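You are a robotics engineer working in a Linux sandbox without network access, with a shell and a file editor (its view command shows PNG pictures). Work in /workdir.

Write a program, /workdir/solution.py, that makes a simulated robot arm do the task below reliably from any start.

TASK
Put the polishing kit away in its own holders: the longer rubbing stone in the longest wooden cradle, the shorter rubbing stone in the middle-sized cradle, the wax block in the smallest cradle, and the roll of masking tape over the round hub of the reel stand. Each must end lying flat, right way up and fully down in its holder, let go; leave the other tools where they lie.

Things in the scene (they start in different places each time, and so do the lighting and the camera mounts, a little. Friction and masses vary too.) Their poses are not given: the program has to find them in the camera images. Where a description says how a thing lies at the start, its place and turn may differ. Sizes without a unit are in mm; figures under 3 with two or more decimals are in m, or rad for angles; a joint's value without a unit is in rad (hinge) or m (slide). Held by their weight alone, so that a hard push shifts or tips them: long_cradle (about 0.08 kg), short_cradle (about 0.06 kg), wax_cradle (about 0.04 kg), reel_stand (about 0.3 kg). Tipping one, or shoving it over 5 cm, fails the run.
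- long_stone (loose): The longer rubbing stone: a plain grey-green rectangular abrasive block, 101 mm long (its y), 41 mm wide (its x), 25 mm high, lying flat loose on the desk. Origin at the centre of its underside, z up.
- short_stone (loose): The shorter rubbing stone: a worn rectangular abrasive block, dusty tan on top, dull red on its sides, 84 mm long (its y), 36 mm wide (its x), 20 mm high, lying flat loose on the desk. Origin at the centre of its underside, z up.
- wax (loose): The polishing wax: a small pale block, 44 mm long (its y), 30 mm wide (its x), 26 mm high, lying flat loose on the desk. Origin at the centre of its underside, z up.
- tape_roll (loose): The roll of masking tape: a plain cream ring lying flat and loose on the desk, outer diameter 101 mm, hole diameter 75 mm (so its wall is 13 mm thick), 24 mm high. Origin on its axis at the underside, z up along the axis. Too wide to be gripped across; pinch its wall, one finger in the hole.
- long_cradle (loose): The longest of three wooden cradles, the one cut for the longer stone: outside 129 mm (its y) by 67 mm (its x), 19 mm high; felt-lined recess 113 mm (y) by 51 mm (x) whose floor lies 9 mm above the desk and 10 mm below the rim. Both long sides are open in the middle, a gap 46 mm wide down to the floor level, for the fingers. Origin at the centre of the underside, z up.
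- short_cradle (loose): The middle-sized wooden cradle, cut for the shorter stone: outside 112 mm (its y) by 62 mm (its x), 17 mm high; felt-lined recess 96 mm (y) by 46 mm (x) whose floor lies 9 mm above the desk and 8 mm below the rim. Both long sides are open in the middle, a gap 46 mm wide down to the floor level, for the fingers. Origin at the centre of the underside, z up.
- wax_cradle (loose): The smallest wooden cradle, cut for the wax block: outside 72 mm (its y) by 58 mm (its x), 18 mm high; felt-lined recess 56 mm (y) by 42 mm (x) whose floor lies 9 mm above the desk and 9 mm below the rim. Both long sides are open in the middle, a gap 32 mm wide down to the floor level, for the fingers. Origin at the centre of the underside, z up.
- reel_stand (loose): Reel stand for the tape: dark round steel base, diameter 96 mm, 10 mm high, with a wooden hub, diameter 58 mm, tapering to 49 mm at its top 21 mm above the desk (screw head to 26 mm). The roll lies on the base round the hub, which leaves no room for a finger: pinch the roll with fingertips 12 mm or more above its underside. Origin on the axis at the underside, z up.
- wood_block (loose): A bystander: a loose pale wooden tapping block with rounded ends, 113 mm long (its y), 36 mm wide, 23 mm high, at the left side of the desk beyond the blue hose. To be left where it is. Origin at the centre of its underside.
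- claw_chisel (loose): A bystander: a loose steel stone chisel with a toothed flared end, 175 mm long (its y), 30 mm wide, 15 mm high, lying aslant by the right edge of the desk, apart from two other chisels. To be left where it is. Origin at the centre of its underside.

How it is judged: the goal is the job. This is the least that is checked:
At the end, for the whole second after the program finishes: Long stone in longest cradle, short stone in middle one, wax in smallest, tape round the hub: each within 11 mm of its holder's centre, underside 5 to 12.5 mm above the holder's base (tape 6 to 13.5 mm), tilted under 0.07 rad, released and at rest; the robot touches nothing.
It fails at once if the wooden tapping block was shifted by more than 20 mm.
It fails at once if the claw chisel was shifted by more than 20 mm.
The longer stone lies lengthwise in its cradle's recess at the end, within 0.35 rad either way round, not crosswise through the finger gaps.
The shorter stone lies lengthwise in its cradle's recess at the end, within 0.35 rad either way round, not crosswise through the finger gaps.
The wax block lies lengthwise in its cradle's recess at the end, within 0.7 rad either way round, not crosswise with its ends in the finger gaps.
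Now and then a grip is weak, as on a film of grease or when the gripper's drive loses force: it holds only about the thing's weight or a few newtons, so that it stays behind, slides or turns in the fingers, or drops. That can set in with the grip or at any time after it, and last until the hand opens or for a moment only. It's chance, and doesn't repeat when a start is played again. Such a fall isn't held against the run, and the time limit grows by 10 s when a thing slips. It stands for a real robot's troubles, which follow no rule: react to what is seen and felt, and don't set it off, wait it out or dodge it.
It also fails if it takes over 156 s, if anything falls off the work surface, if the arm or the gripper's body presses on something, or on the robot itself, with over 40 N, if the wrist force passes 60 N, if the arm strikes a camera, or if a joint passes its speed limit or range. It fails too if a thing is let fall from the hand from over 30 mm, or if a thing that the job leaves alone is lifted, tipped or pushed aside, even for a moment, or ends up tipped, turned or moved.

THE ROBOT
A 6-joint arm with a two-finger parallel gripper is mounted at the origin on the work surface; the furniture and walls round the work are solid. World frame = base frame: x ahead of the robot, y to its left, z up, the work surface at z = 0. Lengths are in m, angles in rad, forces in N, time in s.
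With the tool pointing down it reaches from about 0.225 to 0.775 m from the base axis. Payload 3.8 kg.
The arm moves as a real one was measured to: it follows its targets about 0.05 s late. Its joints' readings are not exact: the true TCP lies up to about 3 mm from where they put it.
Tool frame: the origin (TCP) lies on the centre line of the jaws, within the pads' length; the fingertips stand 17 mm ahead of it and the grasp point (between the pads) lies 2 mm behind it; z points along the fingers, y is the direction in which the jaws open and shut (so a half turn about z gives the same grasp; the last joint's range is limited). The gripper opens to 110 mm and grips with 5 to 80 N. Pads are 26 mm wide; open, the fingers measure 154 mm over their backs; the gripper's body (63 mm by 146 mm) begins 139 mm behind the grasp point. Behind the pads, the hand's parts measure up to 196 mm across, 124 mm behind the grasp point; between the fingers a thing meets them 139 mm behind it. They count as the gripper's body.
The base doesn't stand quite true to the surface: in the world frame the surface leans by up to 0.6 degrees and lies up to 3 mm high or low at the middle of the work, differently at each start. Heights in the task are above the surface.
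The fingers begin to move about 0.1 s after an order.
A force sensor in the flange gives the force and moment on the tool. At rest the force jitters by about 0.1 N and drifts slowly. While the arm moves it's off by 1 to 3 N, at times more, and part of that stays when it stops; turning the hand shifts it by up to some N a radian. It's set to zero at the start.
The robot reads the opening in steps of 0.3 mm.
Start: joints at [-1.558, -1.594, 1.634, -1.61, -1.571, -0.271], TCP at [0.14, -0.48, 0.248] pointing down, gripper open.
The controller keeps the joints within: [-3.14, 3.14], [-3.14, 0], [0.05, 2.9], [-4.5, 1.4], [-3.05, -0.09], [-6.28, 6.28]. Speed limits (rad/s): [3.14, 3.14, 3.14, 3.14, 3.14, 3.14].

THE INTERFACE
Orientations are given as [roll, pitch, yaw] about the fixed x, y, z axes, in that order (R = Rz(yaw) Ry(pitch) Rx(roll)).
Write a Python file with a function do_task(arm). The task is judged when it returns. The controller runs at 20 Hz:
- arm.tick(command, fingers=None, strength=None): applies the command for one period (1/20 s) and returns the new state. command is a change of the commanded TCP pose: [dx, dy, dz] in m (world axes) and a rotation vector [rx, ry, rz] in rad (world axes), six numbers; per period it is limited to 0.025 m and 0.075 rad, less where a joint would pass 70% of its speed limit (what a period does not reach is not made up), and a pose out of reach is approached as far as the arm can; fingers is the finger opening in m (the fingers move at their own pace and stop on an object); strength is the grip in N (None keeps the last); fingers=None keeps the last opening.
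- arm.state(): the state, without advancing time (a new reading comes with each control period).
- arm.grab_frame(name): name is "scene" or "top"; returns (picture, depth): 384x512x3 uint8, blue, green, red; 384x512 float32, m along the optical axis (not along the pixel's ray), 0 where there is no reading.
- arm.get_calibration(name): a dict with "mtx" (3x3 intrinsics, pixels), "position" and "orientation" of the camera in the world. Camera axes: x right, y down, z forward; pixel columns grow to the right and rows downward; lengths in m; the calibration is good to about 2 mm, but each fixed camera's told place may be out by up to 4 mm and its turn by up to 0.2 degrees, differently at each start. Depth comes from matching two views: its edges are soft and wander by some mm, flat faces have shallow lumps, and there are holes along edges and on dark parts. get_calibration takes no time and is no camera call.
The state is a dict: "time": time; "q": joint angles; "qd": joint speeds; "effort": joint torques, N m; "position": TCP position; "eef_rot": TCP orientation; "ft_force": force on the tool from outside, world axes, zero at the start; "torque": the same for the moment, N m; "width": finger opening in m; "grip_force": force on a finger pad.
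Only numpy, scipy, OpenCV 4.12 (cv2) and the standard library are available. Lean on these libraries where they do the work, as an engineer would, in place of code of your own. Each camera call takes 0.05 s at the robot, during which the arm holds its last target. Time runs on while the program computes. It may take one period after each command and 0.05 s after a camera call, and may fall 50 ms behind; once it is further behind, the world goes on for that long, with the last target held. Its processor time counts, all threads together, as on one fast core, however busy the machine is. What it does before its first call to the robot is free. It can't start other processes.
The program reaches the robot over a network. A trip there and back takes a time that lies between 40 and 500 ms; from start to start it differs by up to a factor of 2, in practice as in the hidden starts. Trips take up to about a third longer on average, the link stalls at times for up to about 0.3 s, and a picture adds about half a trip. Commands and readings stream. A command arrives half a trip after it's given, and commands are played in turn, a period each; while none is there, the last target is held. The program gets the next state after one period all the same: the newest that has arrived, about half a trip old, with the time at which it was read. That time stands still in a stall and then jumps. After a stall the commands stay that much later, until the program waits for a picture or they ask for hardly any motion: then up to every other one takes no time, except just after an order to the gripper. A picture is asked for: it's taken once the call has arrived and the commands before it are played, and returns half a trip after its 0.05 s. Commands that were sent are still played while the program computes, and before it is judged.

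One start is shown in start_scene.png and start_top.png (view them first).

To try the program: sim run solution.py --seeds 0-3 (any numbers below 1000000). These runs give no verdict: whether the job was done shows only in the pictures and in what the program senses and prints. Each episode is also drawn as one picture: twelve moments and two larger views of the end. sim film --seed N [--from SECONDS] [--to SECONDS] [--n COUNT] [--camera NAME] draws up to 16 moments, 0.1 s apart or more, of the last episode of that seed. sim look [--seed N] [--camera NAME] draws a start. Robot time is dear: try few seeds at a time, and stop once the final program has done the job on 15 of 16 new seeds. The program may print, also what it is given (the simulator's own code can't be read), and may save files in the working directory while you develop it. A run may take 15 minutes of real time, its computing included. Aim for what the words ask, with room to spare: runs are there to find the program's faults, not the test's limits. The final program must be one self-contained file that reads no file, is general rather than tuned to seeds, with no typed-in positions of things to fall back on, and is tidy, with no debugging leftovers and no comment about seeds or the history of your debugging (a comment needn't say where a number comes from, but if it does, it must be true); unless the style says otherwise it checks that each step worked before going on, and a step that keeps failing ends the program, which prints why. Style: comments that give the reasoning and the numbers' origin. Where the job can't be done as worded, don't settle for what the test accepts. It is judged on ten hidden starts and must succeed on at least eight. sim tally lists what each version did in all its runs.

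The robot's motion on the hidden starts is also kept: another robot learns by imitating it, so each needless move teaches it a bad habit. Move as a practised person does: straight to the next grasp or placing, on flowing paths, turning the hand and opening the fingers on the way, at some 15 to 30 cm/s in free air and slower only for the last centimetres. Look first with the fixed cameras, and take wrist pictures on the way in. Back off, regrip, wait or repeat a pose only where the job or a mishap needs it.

View /workdir/start_scene.png

View /workdir/start_top.png

```bash
cd /workdir; ls -la; sim --help; sim run --help; sim look --help; sim film --help; nproc; python3 -c "import cv2,scipy,numpy;print(cv2.__version__,scipy.__version__,numpy.__version__)"; python3 -c "import matplotlib"
```

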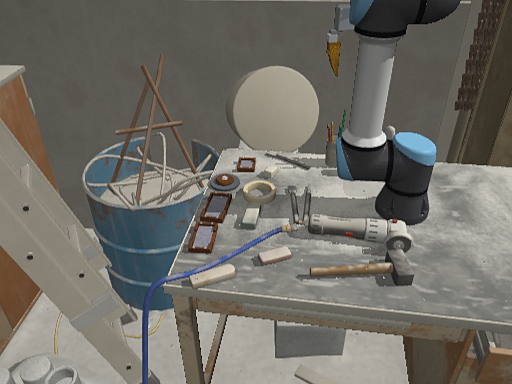

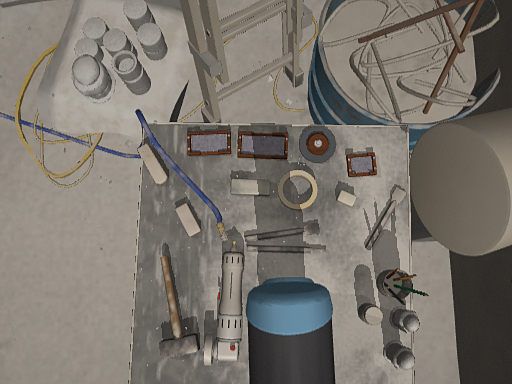

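```text
total 620
drwxr-xr-x  3 agent agent   4096 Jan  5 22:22 .
drwxr-xr-x 23 root  root    4096 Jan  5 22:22 ..
drwxr-xr-x  2 agent agent   4096 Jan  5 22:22 pics
-rw-r--r--  1 agent agent 304775 Jan  1  1970 start_scene.png
-rw-r--r--  1 agent agent 312971 Jan  1  1970 start_top.png
usage: sim [-h] {run,look,film,tally} ...

positional arguments:
  {run,look,film,tally}

options:
  -h, --help            show this help message and exit
usage: sim run [-h] [--seeds SEEDS] [--film] program

positional arguments:
  program

options:
  -h, --help     show this help message and exit
  --seeds SEEDS
  --film
usage: sim look [-h] [--seed SEED] [--camera CAMERA]

options:
  -h, --help       show this help message and exit
  --seed SEED
  --camera CAMERA
usage: sim film [-h] [--seed SEED] [--from START] [--to STOP] [--n N]
                [--camera CAMERA]

options:
  -h, --help       show this help message and exit
  --seed SEED
  --from START
  --to STOP
  --n N
  --camera CAMERA
4
4.12.0 1.16.1 2.3.5
Traceback (most recent call last):
  File "<string>", line 1, in <module>
    import matplotlib
ModuleNotFoundError: No module named 'matplotlib'
```

```bash
cd /workdir; mkdir -p data; cat > cap.py <<'E'
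import numpy as np, pickle, time, os
def do_task(arm):
    d={'state':arm.state()}
    for n in ('top','scene'):
        d[n]={'cal':arm.get_calibration(n),'f':[]}
        for i in range(3):
            d[n]['f'].append(arm.grab_frame(n)); print(n, arm.state()['time'])
        print(d[n]['cal'])
    print(d['state'])
    name='data/c_%d.pkl'%int(abs(d['top']['cal']['position'][0])*1e9%1e6)
    pickle.dump(d,open(name,'wb')); print(name)
E
time sim run cap.py --seeds 0-7; ls data pics
```

```text
seed 0: ran (3.53 s)
  peaks (forces smoothed over 0.04 s; joint_speed as a share of its limit): {'wrist_N': 0.03, 'joint_speed': 0.0}
  printed:
    top 0.2583
    top 0.6583
    top 1.0
    {'mtx': array([[521.2614484 ,   0.        , 260.53530307],
           [  0.        , 521.2614484 , 185.76277359],
           [  0.        ,   0.        ,   1.        ]]), 'position': array([0.23332756, 0.05263695, 1.33823665]), 'orientation': array([-2.99010176,  0.00325652, -1.56675101])}
    scene 1.3833
    scene 1.7167
    scene 2.1333
    {'mtx': array([[447.81442544,   0.        , 251.58380158],
           [  0.        , 447.81442544, 196.99176395],
           [  0.        ,   0.        ,   1.        ]]), 'position': array([0.3215576 , 1.09432415, 0.77658109]), 'orientation': array([-2.17793059,  0.0193883 , -3.08204071])}
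    {'time': 0.0, 'q': array([-1.558308, -1.594308,  1.633812, -1.610304, -1.5708  , -0.27132 ]), 'qd': array([ 5.25591504e-04, -3.36577108e-04, -2.39078205e-03,  5.66286146e-04,
           -1.66809060e-03, -3.61634163e-05]), 'effort': array([-7.91295400e-02, -2.31655692e+01, -2.45830213e+01, -2.83443282e+00,
            9.43991610e-03,  3.08125665e-03]), 'position': array([ 0.14000388, -0.47999288,  0.24810136]), 'eef_rot': array([-3.14158813e+00,  2.55440042e-06,  1.85460465e+00]), 'ft_force': array([0., 0., 0.]), 'torque': array([-4.00450541e-05, -5.63446704e-04,  3.40834771e-04]), 'grip_force': 0.0, 'width': 0.110544}
    data/c_327561.pkl
seed 1: ran (3.6 s)
  peaks (forces smoothed over 0.04 s; joint_speed as a share of its limit): {'wrist_N': 0.04, 'joint_speed': 0.0}
  printed:
    top 0.275
    top 0.6333
    top 1.0
    {'mtx': array([[521.2614484 ,   0.        , 260.53530307],
           [  0.        , 521.2614484 , 185.76277359],
           [  0.        ,   0.        ,   1.        ]]), 'position': array([0.2463852 , 0.04936984, 1.33391976]), 'orientation': array([-3.02285727, -0.00626642, -1.58999008])}
    scene 1.3667
    scene 1.8
    scene 2.1833
    {'mtx': array([[447.81442544,   0.        , 251.58380158],
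           [  0.        , 447.81442544, 196.99176395],
           [  0.        ,   0.        ,   1.        ]]), 'position': array([0.34312698, 1.1168541 , 0.77256158]), 'orientation': array([-2.18280211, -0.00570788, -3.04169167])}
    {'time': 0.0, 'q': array([-1.558296, -1.594296,  1.6338  , -1.610304, -1.5708  , -0.271296]), 'qd': array([-0.00013543,  0.00018104, -0.00094341, -0.00025769,  0.00123682,
            0.00131943]), 'effort': array([ 2.14790973e-01, -2.34325374e+01, -2.45568288e+01, -2.81748735e+00,
            3.91169302e-02,  7.16092286e-03]), 'position': array([ 0.1400097 , -0.4799963 ,  0.24810148]), 'eef_rot': array([-3.14158813e+00,  2.55450898e-06,  1.85459265e+00]), 'ft_force': array([0., 0., 0.]), 'torque': array([0.00653067, 0.00435353, 0.00246083]), 'grip_force': 0.0, 'width': 0.110544}
    data/c_385195.pkl
seed 2: ran (3.84 s)
  peaks (forces smoothed over 0.04 s; joint_speed as a share of its limit): {'wrist_N': 0.02, 'joint_speed': 0.0}
  printed:
    top 0.275
    top 0.675
    top 1.0917
    {'mtx': array([[521.2614484 ,   0.        , 260.53530307],
           [  0.        , 521.2614484 , 185.76277359],
           [  0.        ,   0.        ,   1.        ]]), 'position': array([0.21747366, 0.0326447 , 1.35820183]), 'orientation': array([-2.99360098,  0.01354953, -1.59963742])}
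    scene 1.5583
    scene 1.975
    scene 2.4083
    {'mtx': array([[447.81442544,   0.        , 251.58380158],
           [  0.        , 447.81442544, 196.99176395],
           [  0.        ,   0.        ,   1.        ]]), 'position': array([0.31602334, 1.09129488, 0.78511247]), 'orientation': array([-2.18912191e+00, -1.52645019e-03, -3.04734998e+00])}
    {'time': 0.0, 'q': array([-1.558284, -1.594296,  1.6338  , -1.610304, -1.5708  , -0.271296]), 'qd': array([-0.00091626, -0.00050543,  0.00065637,  0.00041088,  0.00058069,
           -0.00095673]), 'effort': array([-1.47105973e-01, -2.31239719e+01, -2.45880245e+01, -2.83836996e+00,
            5.01115935e-03, -5.48273701e-03]), 'position': array([ 0.14001546, -0.47999462,  0.24810148]), 'eef_rot': array([-3.14158813e+00,  2.55450898e-06,  1.85460465e+00]), 'ft_force': array([0., 0., 0.]), 'torque': array([-0.00010025,  0.00094876,  0.00071546]), 'grip_force': 0.0, 'width': 0.110544}
    data/c_473662.pkl
seed 3: ran (3.63 s)
  peaks (forces smoothed over 0.04 s; joint_speed as a share of its limit): {'wrist_N': 0.04, 'joint_speed': 0.0}
  printed:
    top 0.2833
    top 0.6417
    top 0.975
    {'mtx': array([[521.2614484 ,   0.        , 260.53530307],
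           [  0.        , 521.2614484 , 185.76277359],
           [  0.        ,   0.        ,   1.        ]]), 'position': array([0.22192244, 0.03762749, 1.35023863]), 'orientation': array([-2.9974692 ,  0.00846193, -1.58321324])}
    scene 1.425
    scene 1.825
    scene 2.2167
    {'mtx': array([[447.81442544,   0.        , 251.58380158],
           [  0.        , 447.81442544, 196.99176395],
           [  0.        ,   0.        ,   1.        ]]), 'position': array([0.31853814, 1.10569171, 0.78243197]), 'orientation': array([-2.18039233, -0.00744868, -3.04286595])}
    {'time': 0.0, 'q': array([-1.558296, -1.594296,  1.6338  , -1.610304, -1.570788, -0.271296]), 'qd': array([-6.37773195e-04,  1.01777304e-03, -3.78432448e-07,  1.35362856e-04,
           -5.04427391e-04, -8.04791017e-04]), 'effort': array([-2.75485322e-01, -2.33130504e+01, -2.45737725e+01, -2.81832442e+00,
           -1.27050298e-02, -1.10932687e-03]), 'position': array([ 0.14001359, -0.47999625,  0.24810148]), 'eef_rot': array([3.14158562e+00, 5.77027209e-06, 1.85459265e+00]), 'ft_force': array([0., 0., 0.]), 'torque': array([-0.00514123,  0.00080526,  0.00391929]), 'grip_force': 0.0, 'width': 0.110544}
    data/c_922444.pkl
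seed 4: ran (4.36 s)
  peaks (forces smoothed over 0.04 s; joint_speed as a share of its limit): {'wrist_N': 0.02, 'joint_speed': 0.0}
  printed:
    top 0.325
    top 0.9167
    top 1.45
    {'mtx': array([[521.2614484 ,   0.        , 260.53530307],
           [  0.        , 521.2614484 , 185.76277359],
           [  0.        ,   0.        ,   1.        ]]), 'position': array([0.24494892, 0.04948636, 1.33406303]), 'orientation': array([-2.99373428, -0.00629942, -1.60211848])}
    scene 1.9083
    scene 2.4083
    scene 2.8667
    {'mtx': array([[447.81442544,   0.        , 251.58380158],
           [  0.        , 447.81442544, 196.99176395],
           [  0.        ,   0.        ,   1.        ]]), 'position': array([0.33767124, 1.12076023, 0.79406293]), 'orientation': array([-2.1837728 , -0.01232095, -3.04490964])}
    {'time': 0.0, 'q': array([-1.558296, -1.594296,  1.6338  , -1.610292, -1.5708  , -0.271296]), 'qd': array([-0.0002394 ,  0.0002838 , -0.00069041, -0.00080222, -0.00107059,
            0.00011105]), 'effort': array([ 1.77022014e-01, -2.34981678e+01, -2.45599057e+01, -2.81253504e+00,
            1.84327262e-02, -4.15798041e-03]), 'position': array([ 0.14000965, -0.47999241,  0.24810028]), 'eef_rot': array([-3.14159135e+00, -9.00658386e-06,  1.85459265e+00]), 'ft_force': array([0., 0., 0.]), 'torque': array([ 0.00091202, -0.00170577,  0.00798217]), 'grip_force': 0.0, 'width': 0.110544}
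    data/c_948922.pkl
seed 5: ran (4.3 s)
  peaks (forces smoothed over 0.04 s; joint_speed as a share of its limit): {'wrist_N': 0.02, 'joint_speed': 0.0}
  printed:
    top 0.4667
    top 0.9417
    top 1.4083
    {'mtx': array([[521.2614484 ,   0.        , 260.53530307],
           [  0.        , 521.2614484 , 185.76277359],
           [  0.        ,   0.        ,   1.        ]]), 'position': array([0.21117051, 0.03600593, 1.35861658]), 'orientation': array([-2.98319382,  0.00750042, -1.58915866])}
    scene 1.8417
    scene 2.2667
    scene 2.8
    {'mtx': array([[447.81442544,   0.        , 251.58380158],
           [  0.        , 447.81442544, 196.99176395],
           [  0.        ,   0.        ,   1.        ]]), 'position': array([0.32751442, 1.11837335, 0.77854339]), 'orientation': array([-2.16474882,  0.011818  , -3.03901682])}
    {'time': 0.0, 'q': array([-1.558296, -1.594308,  1.6338  , -1.610304, -1.5708  , -0.271308]), 'qd': array([ 0.00049251,  0.00131449, -0.00032645, -0.00122989,  0.00081939,
            0.0002345 ]), 'effort': array([-1.31048463e-01, -2.30716031e+01, -2.46033325e+01, -2.83612235e+00,
            1.20021305e-03,  3.50239942e-03]), 'position': array([ 0.14000969, -0.47999528,  0.24810726]), 'eef_rot': array([-3.14158491e+00,  1.41155089e-05,  1.85460465e+00]), 'ft_force': array([0., 0., 0.]), 'torque': array([-0.00768197, -0.00270183, -0.00065538]), 'grip_force': 0.0, 'width': 0.110544}
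    data/c_170510.pkl
seed 6: ran (3.51 s)
  peaks (forces smoothed over 0.04 s; joint_speed as a share of its limit): {'wrist_N': 0.03, 'joint_speed': 0.0}
  printed:
    top 0.225
    top 0.6083
    top 0.925
    {'mtx': array([[521.2614484 ,   0.        , 260.53530307],
           [  0.        , 521.2614484 , 185.76277359],
           [  0.        ,   0.        ,   1.        ]]), 'position': array([0.22928197, 0.02609386, 1.36270729]), 'orientation': array([-3.0053029 ,  0.00435509, -1.54789715])}
    scene 1.4083
    scene 1.7333
    scene 2.1167
    {'mtx': array([[447.81442544,   0.        , 251.58380158],
           [  0.        , 447.81442544, 196.99176395],
           [  0.        ,   0.        ,   1.        ]]), 'position': array([0.34436009, 1.12343335, 0.79851199]), 'orientation': array([-2.1759313 ,  0.01161971, -3.06600747])}
    {'time': 0.0, 'q': array([-1.558308, -1.594308,  1.6338  , -1.610304, -1.570812, -0.271296]), 'qd': array([-0.00060822,  0.00106724,  0.00017225, -0.00068902, -0.00015913,
            0.00022473]), 'effort': array([ 1.43937149e-01, -2.33490477e+01, -2.45704127e+01, -2.81457895e+00,
            3.59530404e-02,  3.37915593e-03]), 'position': array([ 0.14000004, -0.47999701,  0.24810726]), 'eef_rot': array([-3.14157335e+00,  1.08998387e-05,  1.85458065e+00]), 'ft_force': array([0., 0., 0.]), 'torque': array([ 0.00095016, -0.00514089,  0.00354484]), 'grip_force': 0.0, 'width': 0.110544}
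    data/c_281967.pkl
seed 7: ran (3.72 s)
  peaks (forces smoothed over 0.04 s; joint_speed as a share of its limit): {'wrist_N': 0.04, 'joint_speed': 0.0}
  printed:
    top 0.3417
    top 0.6917
    top 1.0917
    {'mtx': array([[521.2614484 ,   0.        , 260.53530307],
           [  0.        , 521.2614484 , 185.76277359],
           [  0.        ,   0.        ,   1.        ]]), 'position': array([0.23094023, 0.04782917, 1.32936874]), 'orientation': array([-3.00406694, -0.01712428, -1.58742797])}
    scene 1.4917
    scene 1.9083
    scene 2.3167
    {'mtx': array([[447.81442544,   0.        , 251.58380158],
           [  0.        , 447.81442544, 196.99176395],
           [  0.        ,   0.        ,   1.        ]]), 'position': array([0.30441478, 1.09738414, 0.77568499]), 'orientation': array([-2.16052666,  0.01574246, -3.03633669])}
    {'time': 0.0, 'q': array([-1.558308, -1.594296,  1.6338  , -1.610316, -1.5708  , -0.271308]), 'qd': array([-4.34272377e-04,  8.26035600e-05,  4.37168188e-05,  6.38415734e-04,
            1.04778700e-03, -7.71144332e-04]), 'effort': array([-2.36579497e-01, -2.30732580e+01, -2.45982781e+01, -2.82335460e+00,
           -8.61599958e-03, -1.07602128e-02]), 'position': array([ 0.14000399, -0.48000187,  0.24810268]), 'eef_rot': array([-3.14158491e+00,  1.41155089e-05,  1.85459265e+00]), 'ft_force': array([0., 0., 0.]), 'torque': array([ 0.00605816, -0.00211162, -0.00559352]), 'grip_force': 0.0, 'width': 0.110544}
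    data/c_940225.pkl
8 run
data:
c_170510.pkl
c_281967.pkl
c_327561.pkl
c_385195.pkl
c_473662.pkl
c_922444.pkl
c_940225.pkl
c_948922.pkl

pics:

real	0m15.578s
user	0m0.020s
sys	0m0.004s
```

```bash
cd /workdir/data; i=0; for n in 327561 385195 473662 922444 948922 170510 281967 940225; do mv c_$n.pkl s$i.pkl; i=$((i+1)); done; cd ..
cat > v.py <<'E'
import numpy as np, pickle, cv2
from scipy.spatial.transform import Rotation as Ro
def load(s): return pickle.load(open(f'data/s{s}.pkl','rb'))
def cloud(cal,d):
    K=cal['mtx'];R=Ro.from_euler('xyz',cal['orientation']).as_matrix()
    v,u=np.mgrid[:384,:512]
    p=np.stack([(u-K[0,2])/K[0,0]*d,(v-K[1,2])/K[1,1]*d,d],-1)
    return p@R.T+cal['position']
if __name__=='__main__':
    ims=[]
    for s in range(8):
        d=load(s); ims.append(cv2.resize(d['top']['f'][0][0][95:295,115:435],None,fx=3,fy=3,interpolation=cv2.INTER_CUBIC))
    cv2.imwrite('a.png',np.vstack([np.hstack(ims[i:i+2]) for i in (0,2)]))
    cv2.imwrite('b.png',np.vstack([np.hstack(ims[i:i+2]) for i in (4,6)]))
    d=load(0); rows=[]
    for n,sl in(('top',np.s_[95:295,115:435]),('scene',np.s_[120:320,100:420])):
        im,de=d[n]['f'][0]; z=cloud(d[n]['cal'],de)[...,2]
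        c=cv2.applyColorMap(np.clip((z+.01)/.05*255,0,255).astype('u1'),cv2.COLORMAP_TURBO); c[de==0]=0
        rows.append(np.hstack([cv2.resize(x[sl],None,fx=3,fy=3,interpolation=0) for x in(im,c)]))
        de2=d[n]['f'][1][1]; ok=(de>0)&(de2>0); print(np.median(abs(de-de2)[sl][ok[sl]]), np.std(im.astype(float)-d[n]['f'][1][0]), np.unique(de[200:210,300:320]))
    cv2.imwrite('c.png',np.vstack(rows))
E
python3 v.py
```

View /workdir/a.png

View /workdir/b.png

View /workdir/c.png

```text
0.003383696 1.6084701990630796 [0.        1.3135575 1.3138015 1.3142552 1.3157883 1.3159889 1.3163824
 1.3175818 1.3190715 1.3195012 1.3196949 1.3202065 1.3231976 1.3241596
 1.3246813 1.3249329 1.3250726 1.3254901 1.3269902 1.3272626 1.327693
 1.3277206 1.327918  1.327986  1.3283068 1.3294146 1.3299029 1.3300047
 1.3302115 1.3303016 1.330451  1.330935  1.3310652 1.3313982 1.3316057
 1.3318582 1.3319073 1.332039  1.3322009 1.332381  1.3326648 1.3336054
 1.333617  1.3336526 1.3339852 1.3339994 1.3340448 1.3341826 1.334283
 1.3343172 1.3343422 1.3344438 1.3344594 1.3345758 1.3346009 1.3347104
 1.3349243 1.3349283 1.3352495 1.335367  1.3353751 1.335394  1.3354445
 1.3354512 1.3355348 1.3355793 1.3357002 1.3357565 1.3357869 1.3358144
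 1.3358963 1.3359027 1.3359311 1.3359987 1.3360009 1.3360113 1.3360327
 1.3361533 1.3361661 1.3362068 1.3362229 1.3362592 1.3362725 1.3362731
 1.3363129 1.3363987 1.3364255 1.336471  1.3364747 1.3365165 1.3365444
 1.3366282 1.3367577 1.3368044 1.3368758 1.3368914 1.3369222 1.3370306
 1.337041  1.3370993 1.3371123 1.337156  1.3371658 1.3371938 1.3371984
 1.3372396 1.3375292 1.3375506 1.3376375 1.3377199 1.3377416 1.3377521
 1.3377862 1.3379586 1.3380142 1.3380462 1.3380817 1.3380953 1.338126
 1.3381265 1.3381319 1.3381528 1.338245  1.3382684 1.3383014 1.3383147
 1.3384049 1.3384337 1.3384396 1.3384652 1.3386767 1.3386834 1.3386846
 1.3387055 1.3388469 1.3388686 1.3388792 1.338953  1.3389945 1.3389964
 1.339078  1.339163  1.3391799 1.3391887 1.3392293 1.3392757 1.3393072
 1.3393165 1.3393795 1.3395182 1.3395339 1.3395768 1.3395793 1.3395877
 1.339641  1.3396864 1.3396875 1.3396912 1.3397238 1.3397305 1.3399274
 1.3399504 1.3399732 1.3399787 1.3400381 1.3400412 1.340124  1.3402361
 1.3402741 1.3403205 1.3403386 1.3404431 1.3404936 1.3405192 1.3407288
 1.340765  1.3408003 1.340859  1.3408656 1.3408763 1.3408933 1.3409164
 1.3411475 1.341152  1.3412071 1.341215  1.3415756 1.3415961 1.3419937
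 1.3420917 1.3421175 1.3421236 1.3421729 1.3423142 1.3429846 1.3432102
 1.3438121 1.3444867 1.3446499]
0.0033055544 1.6076109553378133 [0.        1.2541689 1.2549226 1.256226  1.2607392 1.2683117 1.2688018
 1.2689844 1.2725456 1.2746125 1.2810285 1.2811719 1.2814143 1.282958
 1.2835733 1.2858852 1.286876  1.2886852 1.2897848 1.2903774 1.2908231
 1.2909306 1.2918096 1.2921182 1.293123  1.2941337 1.294336  1.2949373
 1.2960263 1.2965153 1.2996056 1.2999511 1.3004048 1.3004155 1.3004994
 1.3010528 1.3011985 1.301579  1.3017604 1.3019516 1.3020406 1.303057
 1.3033354 1.3033644 1.3039025 1.3047761 1.3054976 1.3057855 1.3059417
 1.3060706 1.3064975 1.3065544 1.3066871 1.3073109 1.3074844 1.3082044
 1.3082412 1.3087558 1.309158  1.3094002 1.30964   1.3097785 1.3099111
 1.3100506 1.3104025 1.3108152 1.3111001 1.3118074 1.3119485 1.3122098
 1.3133963 1.3134369 1.3145646 1.3145968 1.314625  1.3146322 1.3147466
 1.3149549 1.3152574 1.3155291 1.3162465 1.316557  1.3165904 1.3166779
 1.3167826 1.3170102 1.317181  1.3175161 1.3180568 1.3181114 1.3181236
 1.3185298 1.3188998 1.3191876 1.3192852 1.3193254 1.3194892 1.3195183
 1.3201745 1.3204193 1.3204468 1.3206524 1.3222363 1.3224907 1.3225118
 1.323195  1.3233192 1.3235798 1.3236376 1.3243233 1.3245788 1.3247628
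 1.3250048 1.3252491 1.3253644 1.3255525 1.3258809 1.3260915 1.3261212
 1.3262899 1.326454  1.3265669 1.3266175 1.326681  1.327079  1.327515
 1.3279783 1.3280021 1.3281175 1.3282946 1.3284193 1.3289016 1.3289462
 1.3292824 1.3296859 1.3300959 1.3301635 1.3308078 1.3310037 1.3310677
 1.3312567 1.3312829 1.3319077 1.3319634 1.3328269 1.3329276 1.3331558
 1.3334131 1.3334911 1.333802  1.3342619 1.3343151 1.3345815 1.3355198
 1.3357443 1.3364743 1.3366501 1.3368571 1.3375113 1.3375909 1.3376336
 1.3378747 1.3384374 1.338467  1.3399034 1.3401517 1.3402587 1.340666
 1.3408612 1.3410786 1.3412806 1.3418574 1.3427755 1.3432821 1.3433201
 1.3447018 1.344913  1.3450055]
```

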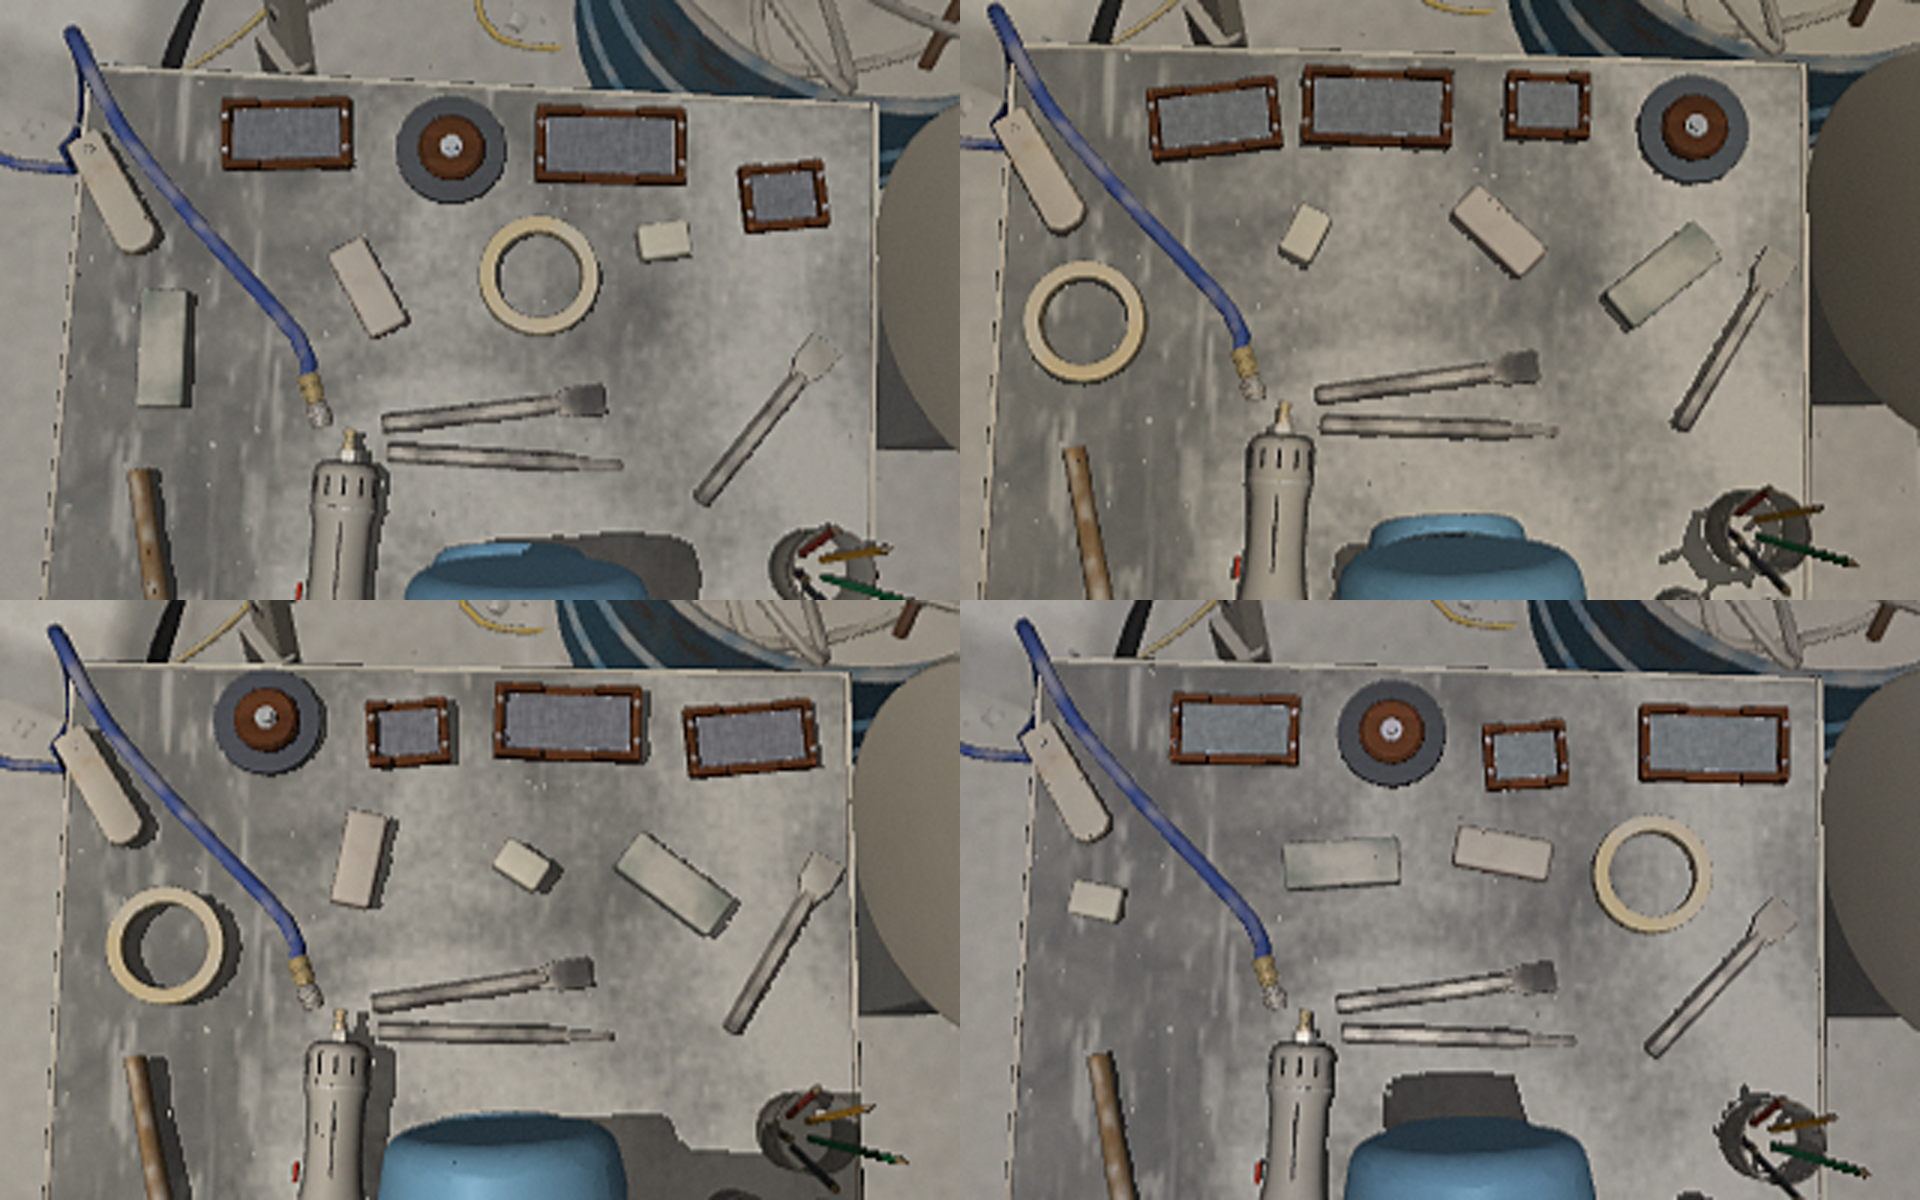

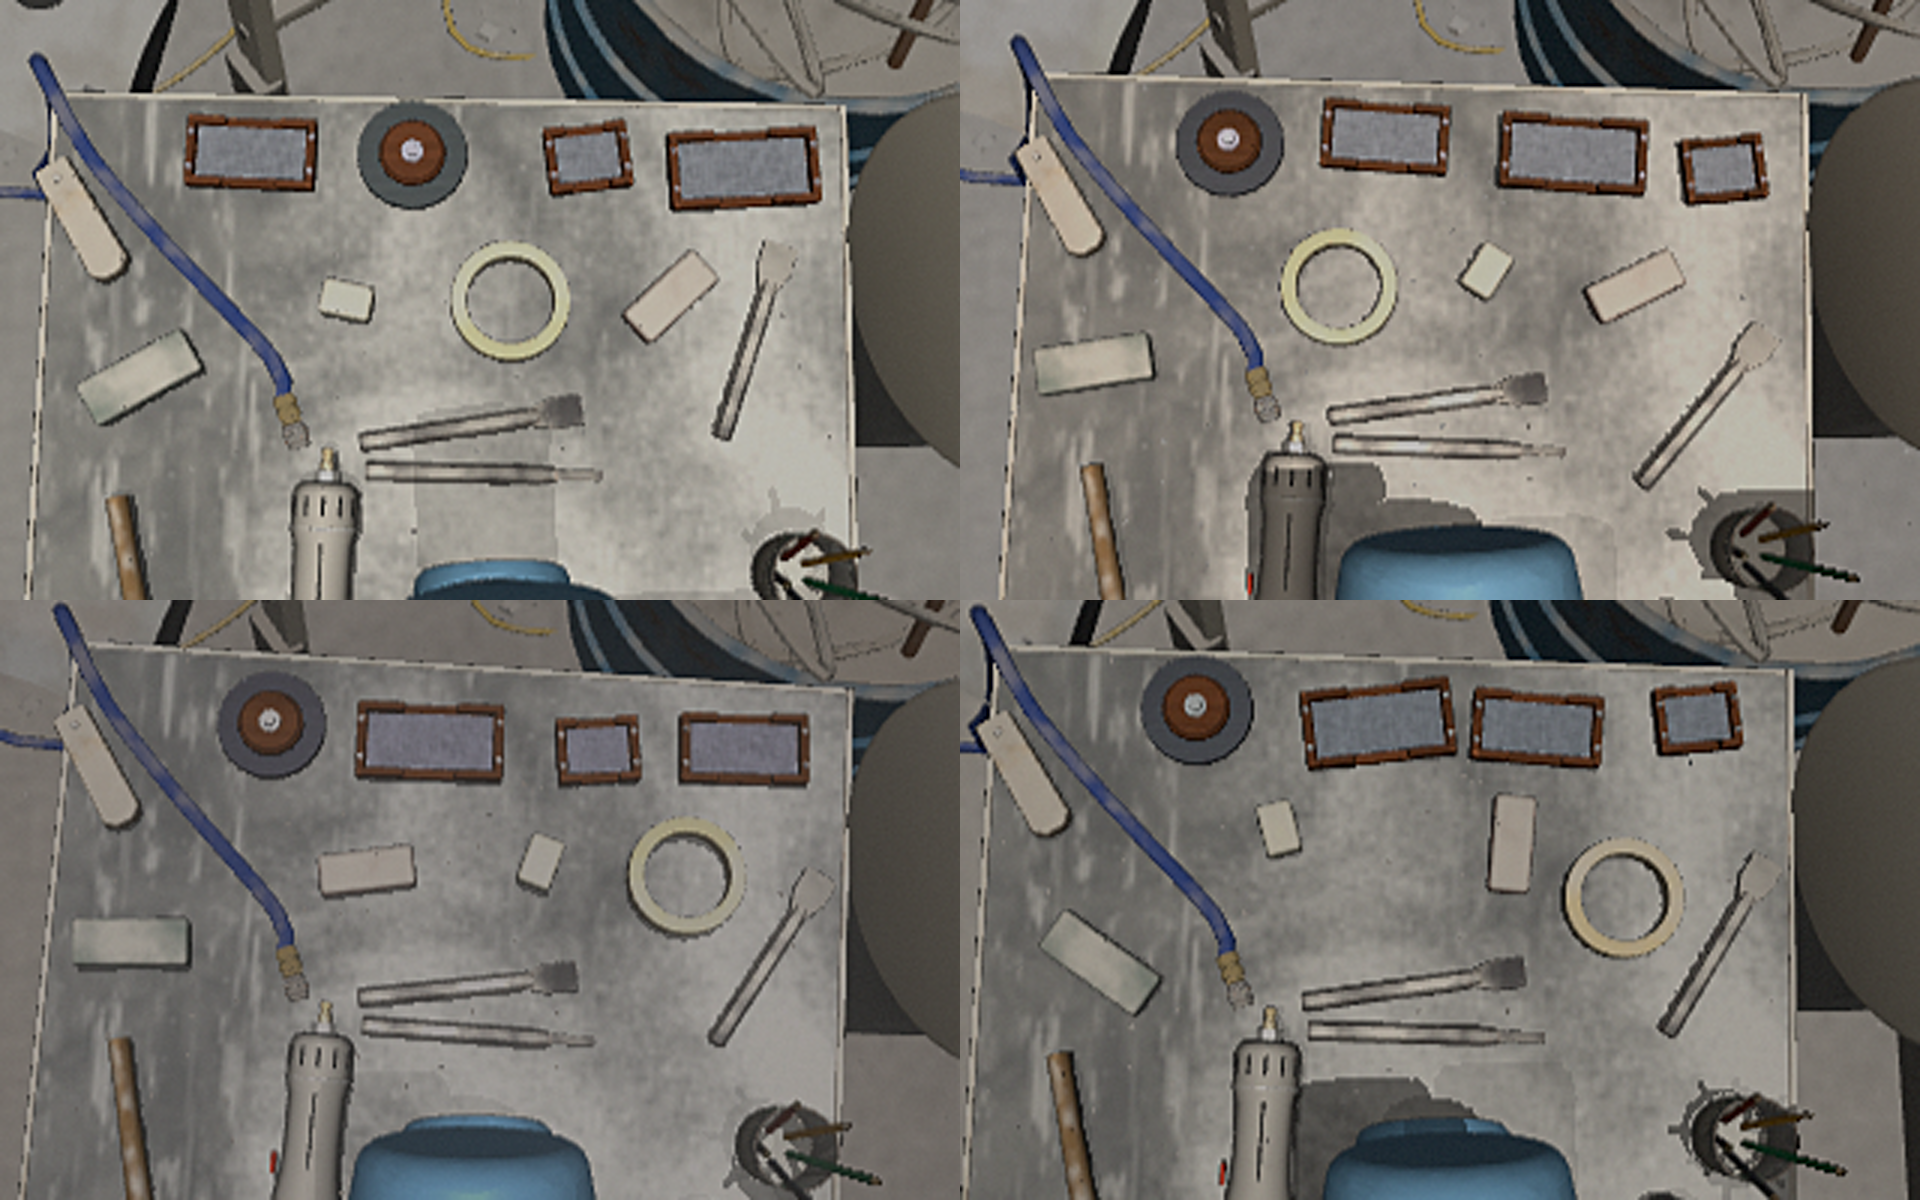

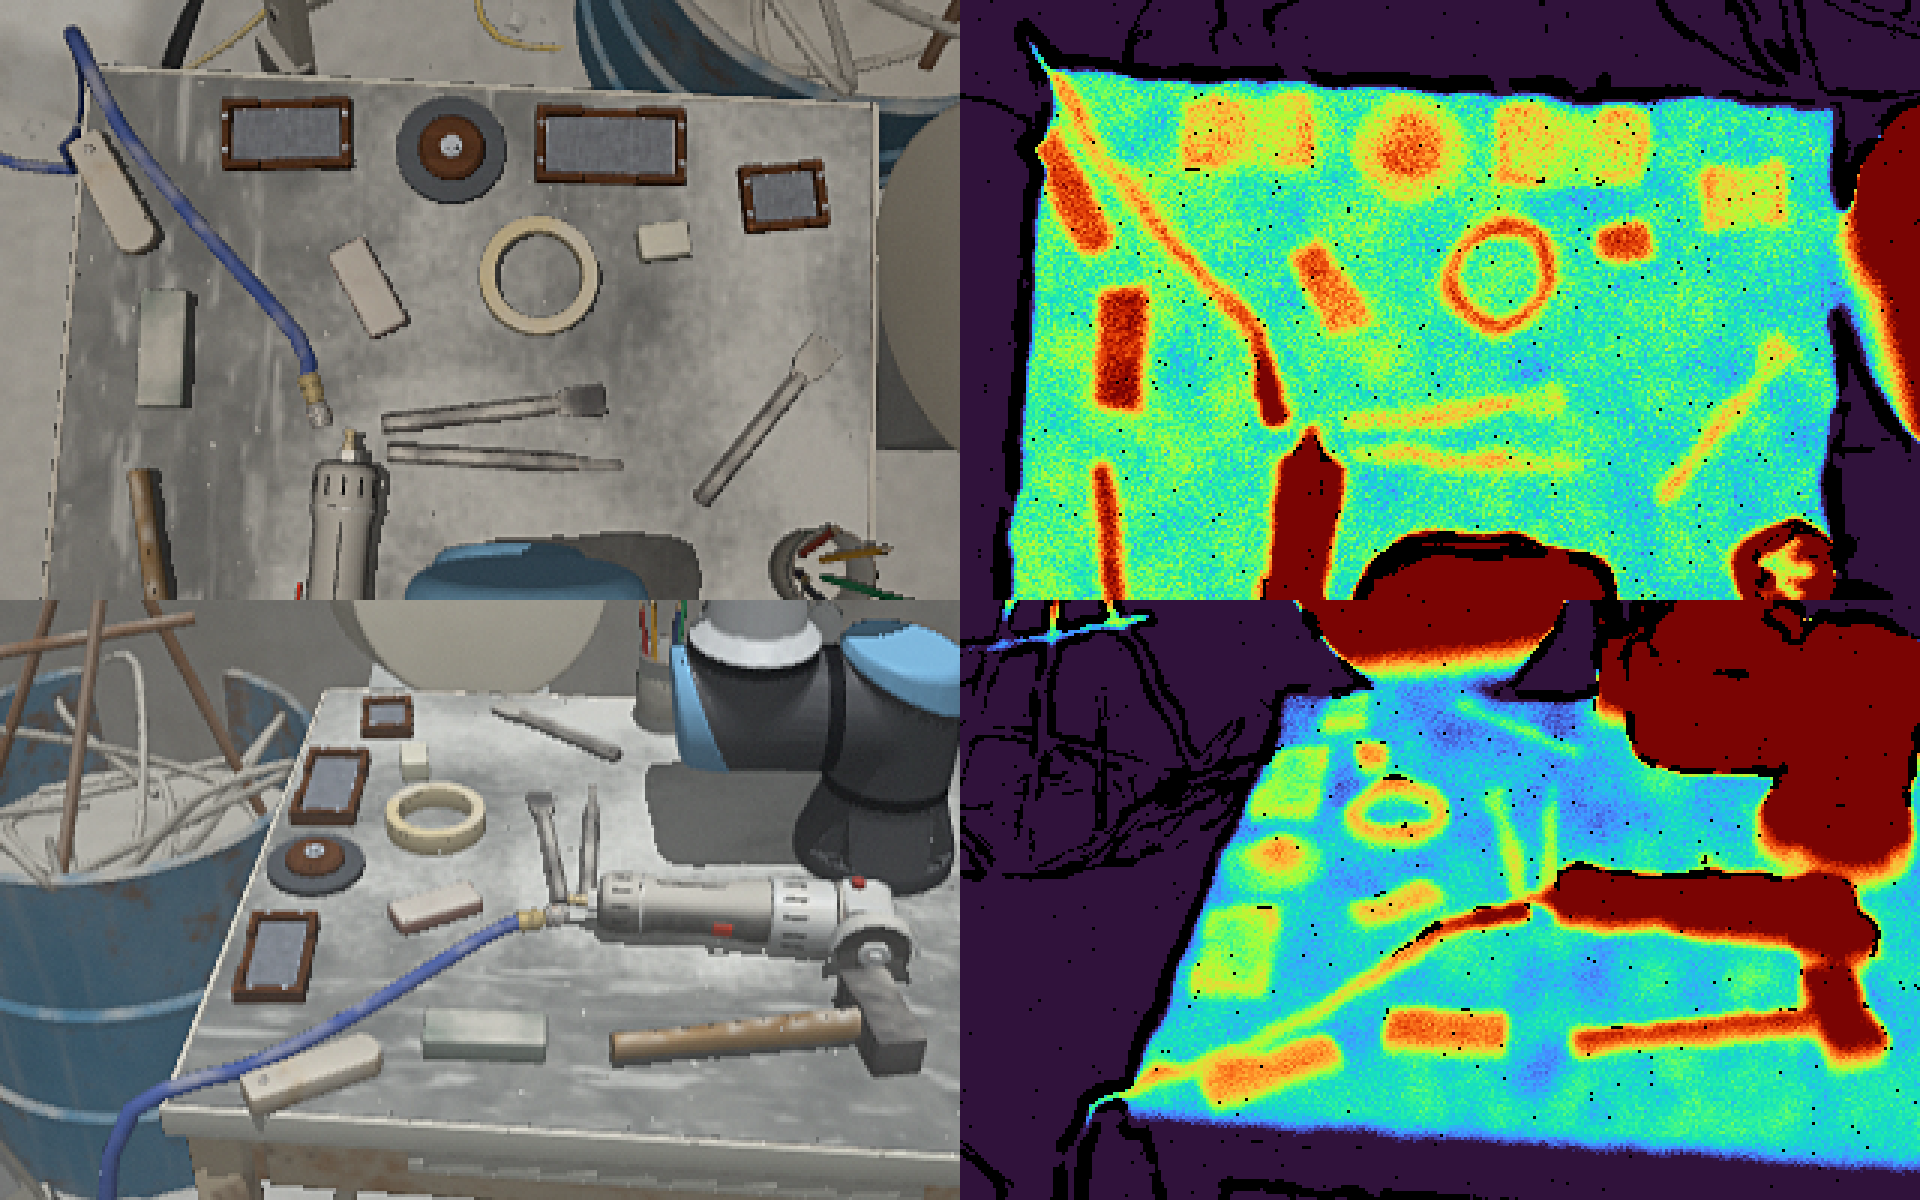

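```bash
cd /workdir; cat > v2.py <<'E'
from v import *
from scipy.optimize import least_squares
for s in range(8):
    d=load(s)
    for n in('top','scene'):
        o=[]
        for im,de in d[n]['f']:
            P=cloud(d[n]['cal'],de); m=(de>0)&(P[...,0]>.15)&(P[...,0]<.6)&(abs(P[...,1])<.33)&(abs(P[...,2])<.03)
            p=P[m];A=np.c_[p[:,0]-.42,p[:,1],np.ones(len(p))]; k=np.ones(len(p),bool)
            for t in(.012,.008,.006,.005,.005,.005,.005):
                c=np.linalg.lstsq(A[k],p[k,2],rcond=None)[0]; k=abs(A@c-p[:,2])<t
            o.append(np.round(c*1000,1))
        print(s,n,*o)
d=load(0)
a=cv2.resize(d['scene']['f'][0][0][0:90,300:380],None,fx=10,fy=10,interpolation=0)
b=cv2.resize(d['top']['f'][0][0][120:210,260:360],None,fx=10,fy=10,interpolation=0)
cv2.imwrite('a.png',np.hstack([a,b]))
f=d['top']['f']; ok=(f[0][1]>0)&(f[1][1]>0); df=cv2.GaussianBlur((f[0][1]-f[1][1])*ok,(0,0),3); print(df[150:250,170:380].std())
E
python3 v2.py
```

View /workdir/a.png

```text
0 top [4.2 6.5 9.1] [5.1 7.6 9.4] [3.7 7.2 9.2]
0 scene [0.8 8.2 3.6] [2.3 8.5 3.7] [3.9 8.6 3.5]
1 top [-8.9  1.8 -1.6] [-6.1  2.2 -1.5] [-6.8  2.4 -1.5]
1 scene [-3.7  2.  -1.5] [-3.4  2.3 -1.4] [-3.8  1.1 -1.4]
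2 top [5.2 9.8 3.7] [4.4 9.4 3.8] [6.3 9.3 4.1]
2 scene [ 8.2  9.5 -4. ] [ 8.1  8.  -3.5] [ 8.3  7.8 -3.7]
3 top [13.6  1.9 -3.4] [11.   2.2 -3.6] [11.9  1.9 -3.5]
3 scene [17.  -2.6  0.1] [16.3 -1.5 -0.2] [15.6 -1.8 -0.2]
4 top [-6.1 -1.9  1.4] [-7.6 -2.7  1.4] [-5.8 -3.7  1.3]
4 scene [-2.9 -6.6  7.6] [-0.6 -5.8  7.6] [-1.3 -3.8  7.3]
5 top [1.4 9.6 0.5] [-0.5  8.7  0.7] [1.6 8.8 0.6]
5 scene [4.2 5.9 4.7] [5.9 5.9 4.9] [5.7 3.2 5.2]
6 top [-1.9 -0.5  3.3] [-2.5  0.   3.4] [-0.1  1.5  3.6]
6 scene [ 3.  -2.8  6.3] [-1.6 -0.6  5.7] [-0.2 -2.5  6.1]
7 top [10.2  9.9  0. ] [11.6  9.3  0. ] [11.  10.1 -0.2]
7 scene [5.3 4.4 2.4] [7.  3.9 2.6] [6.8 1.  2.7]
0.0015016694
```

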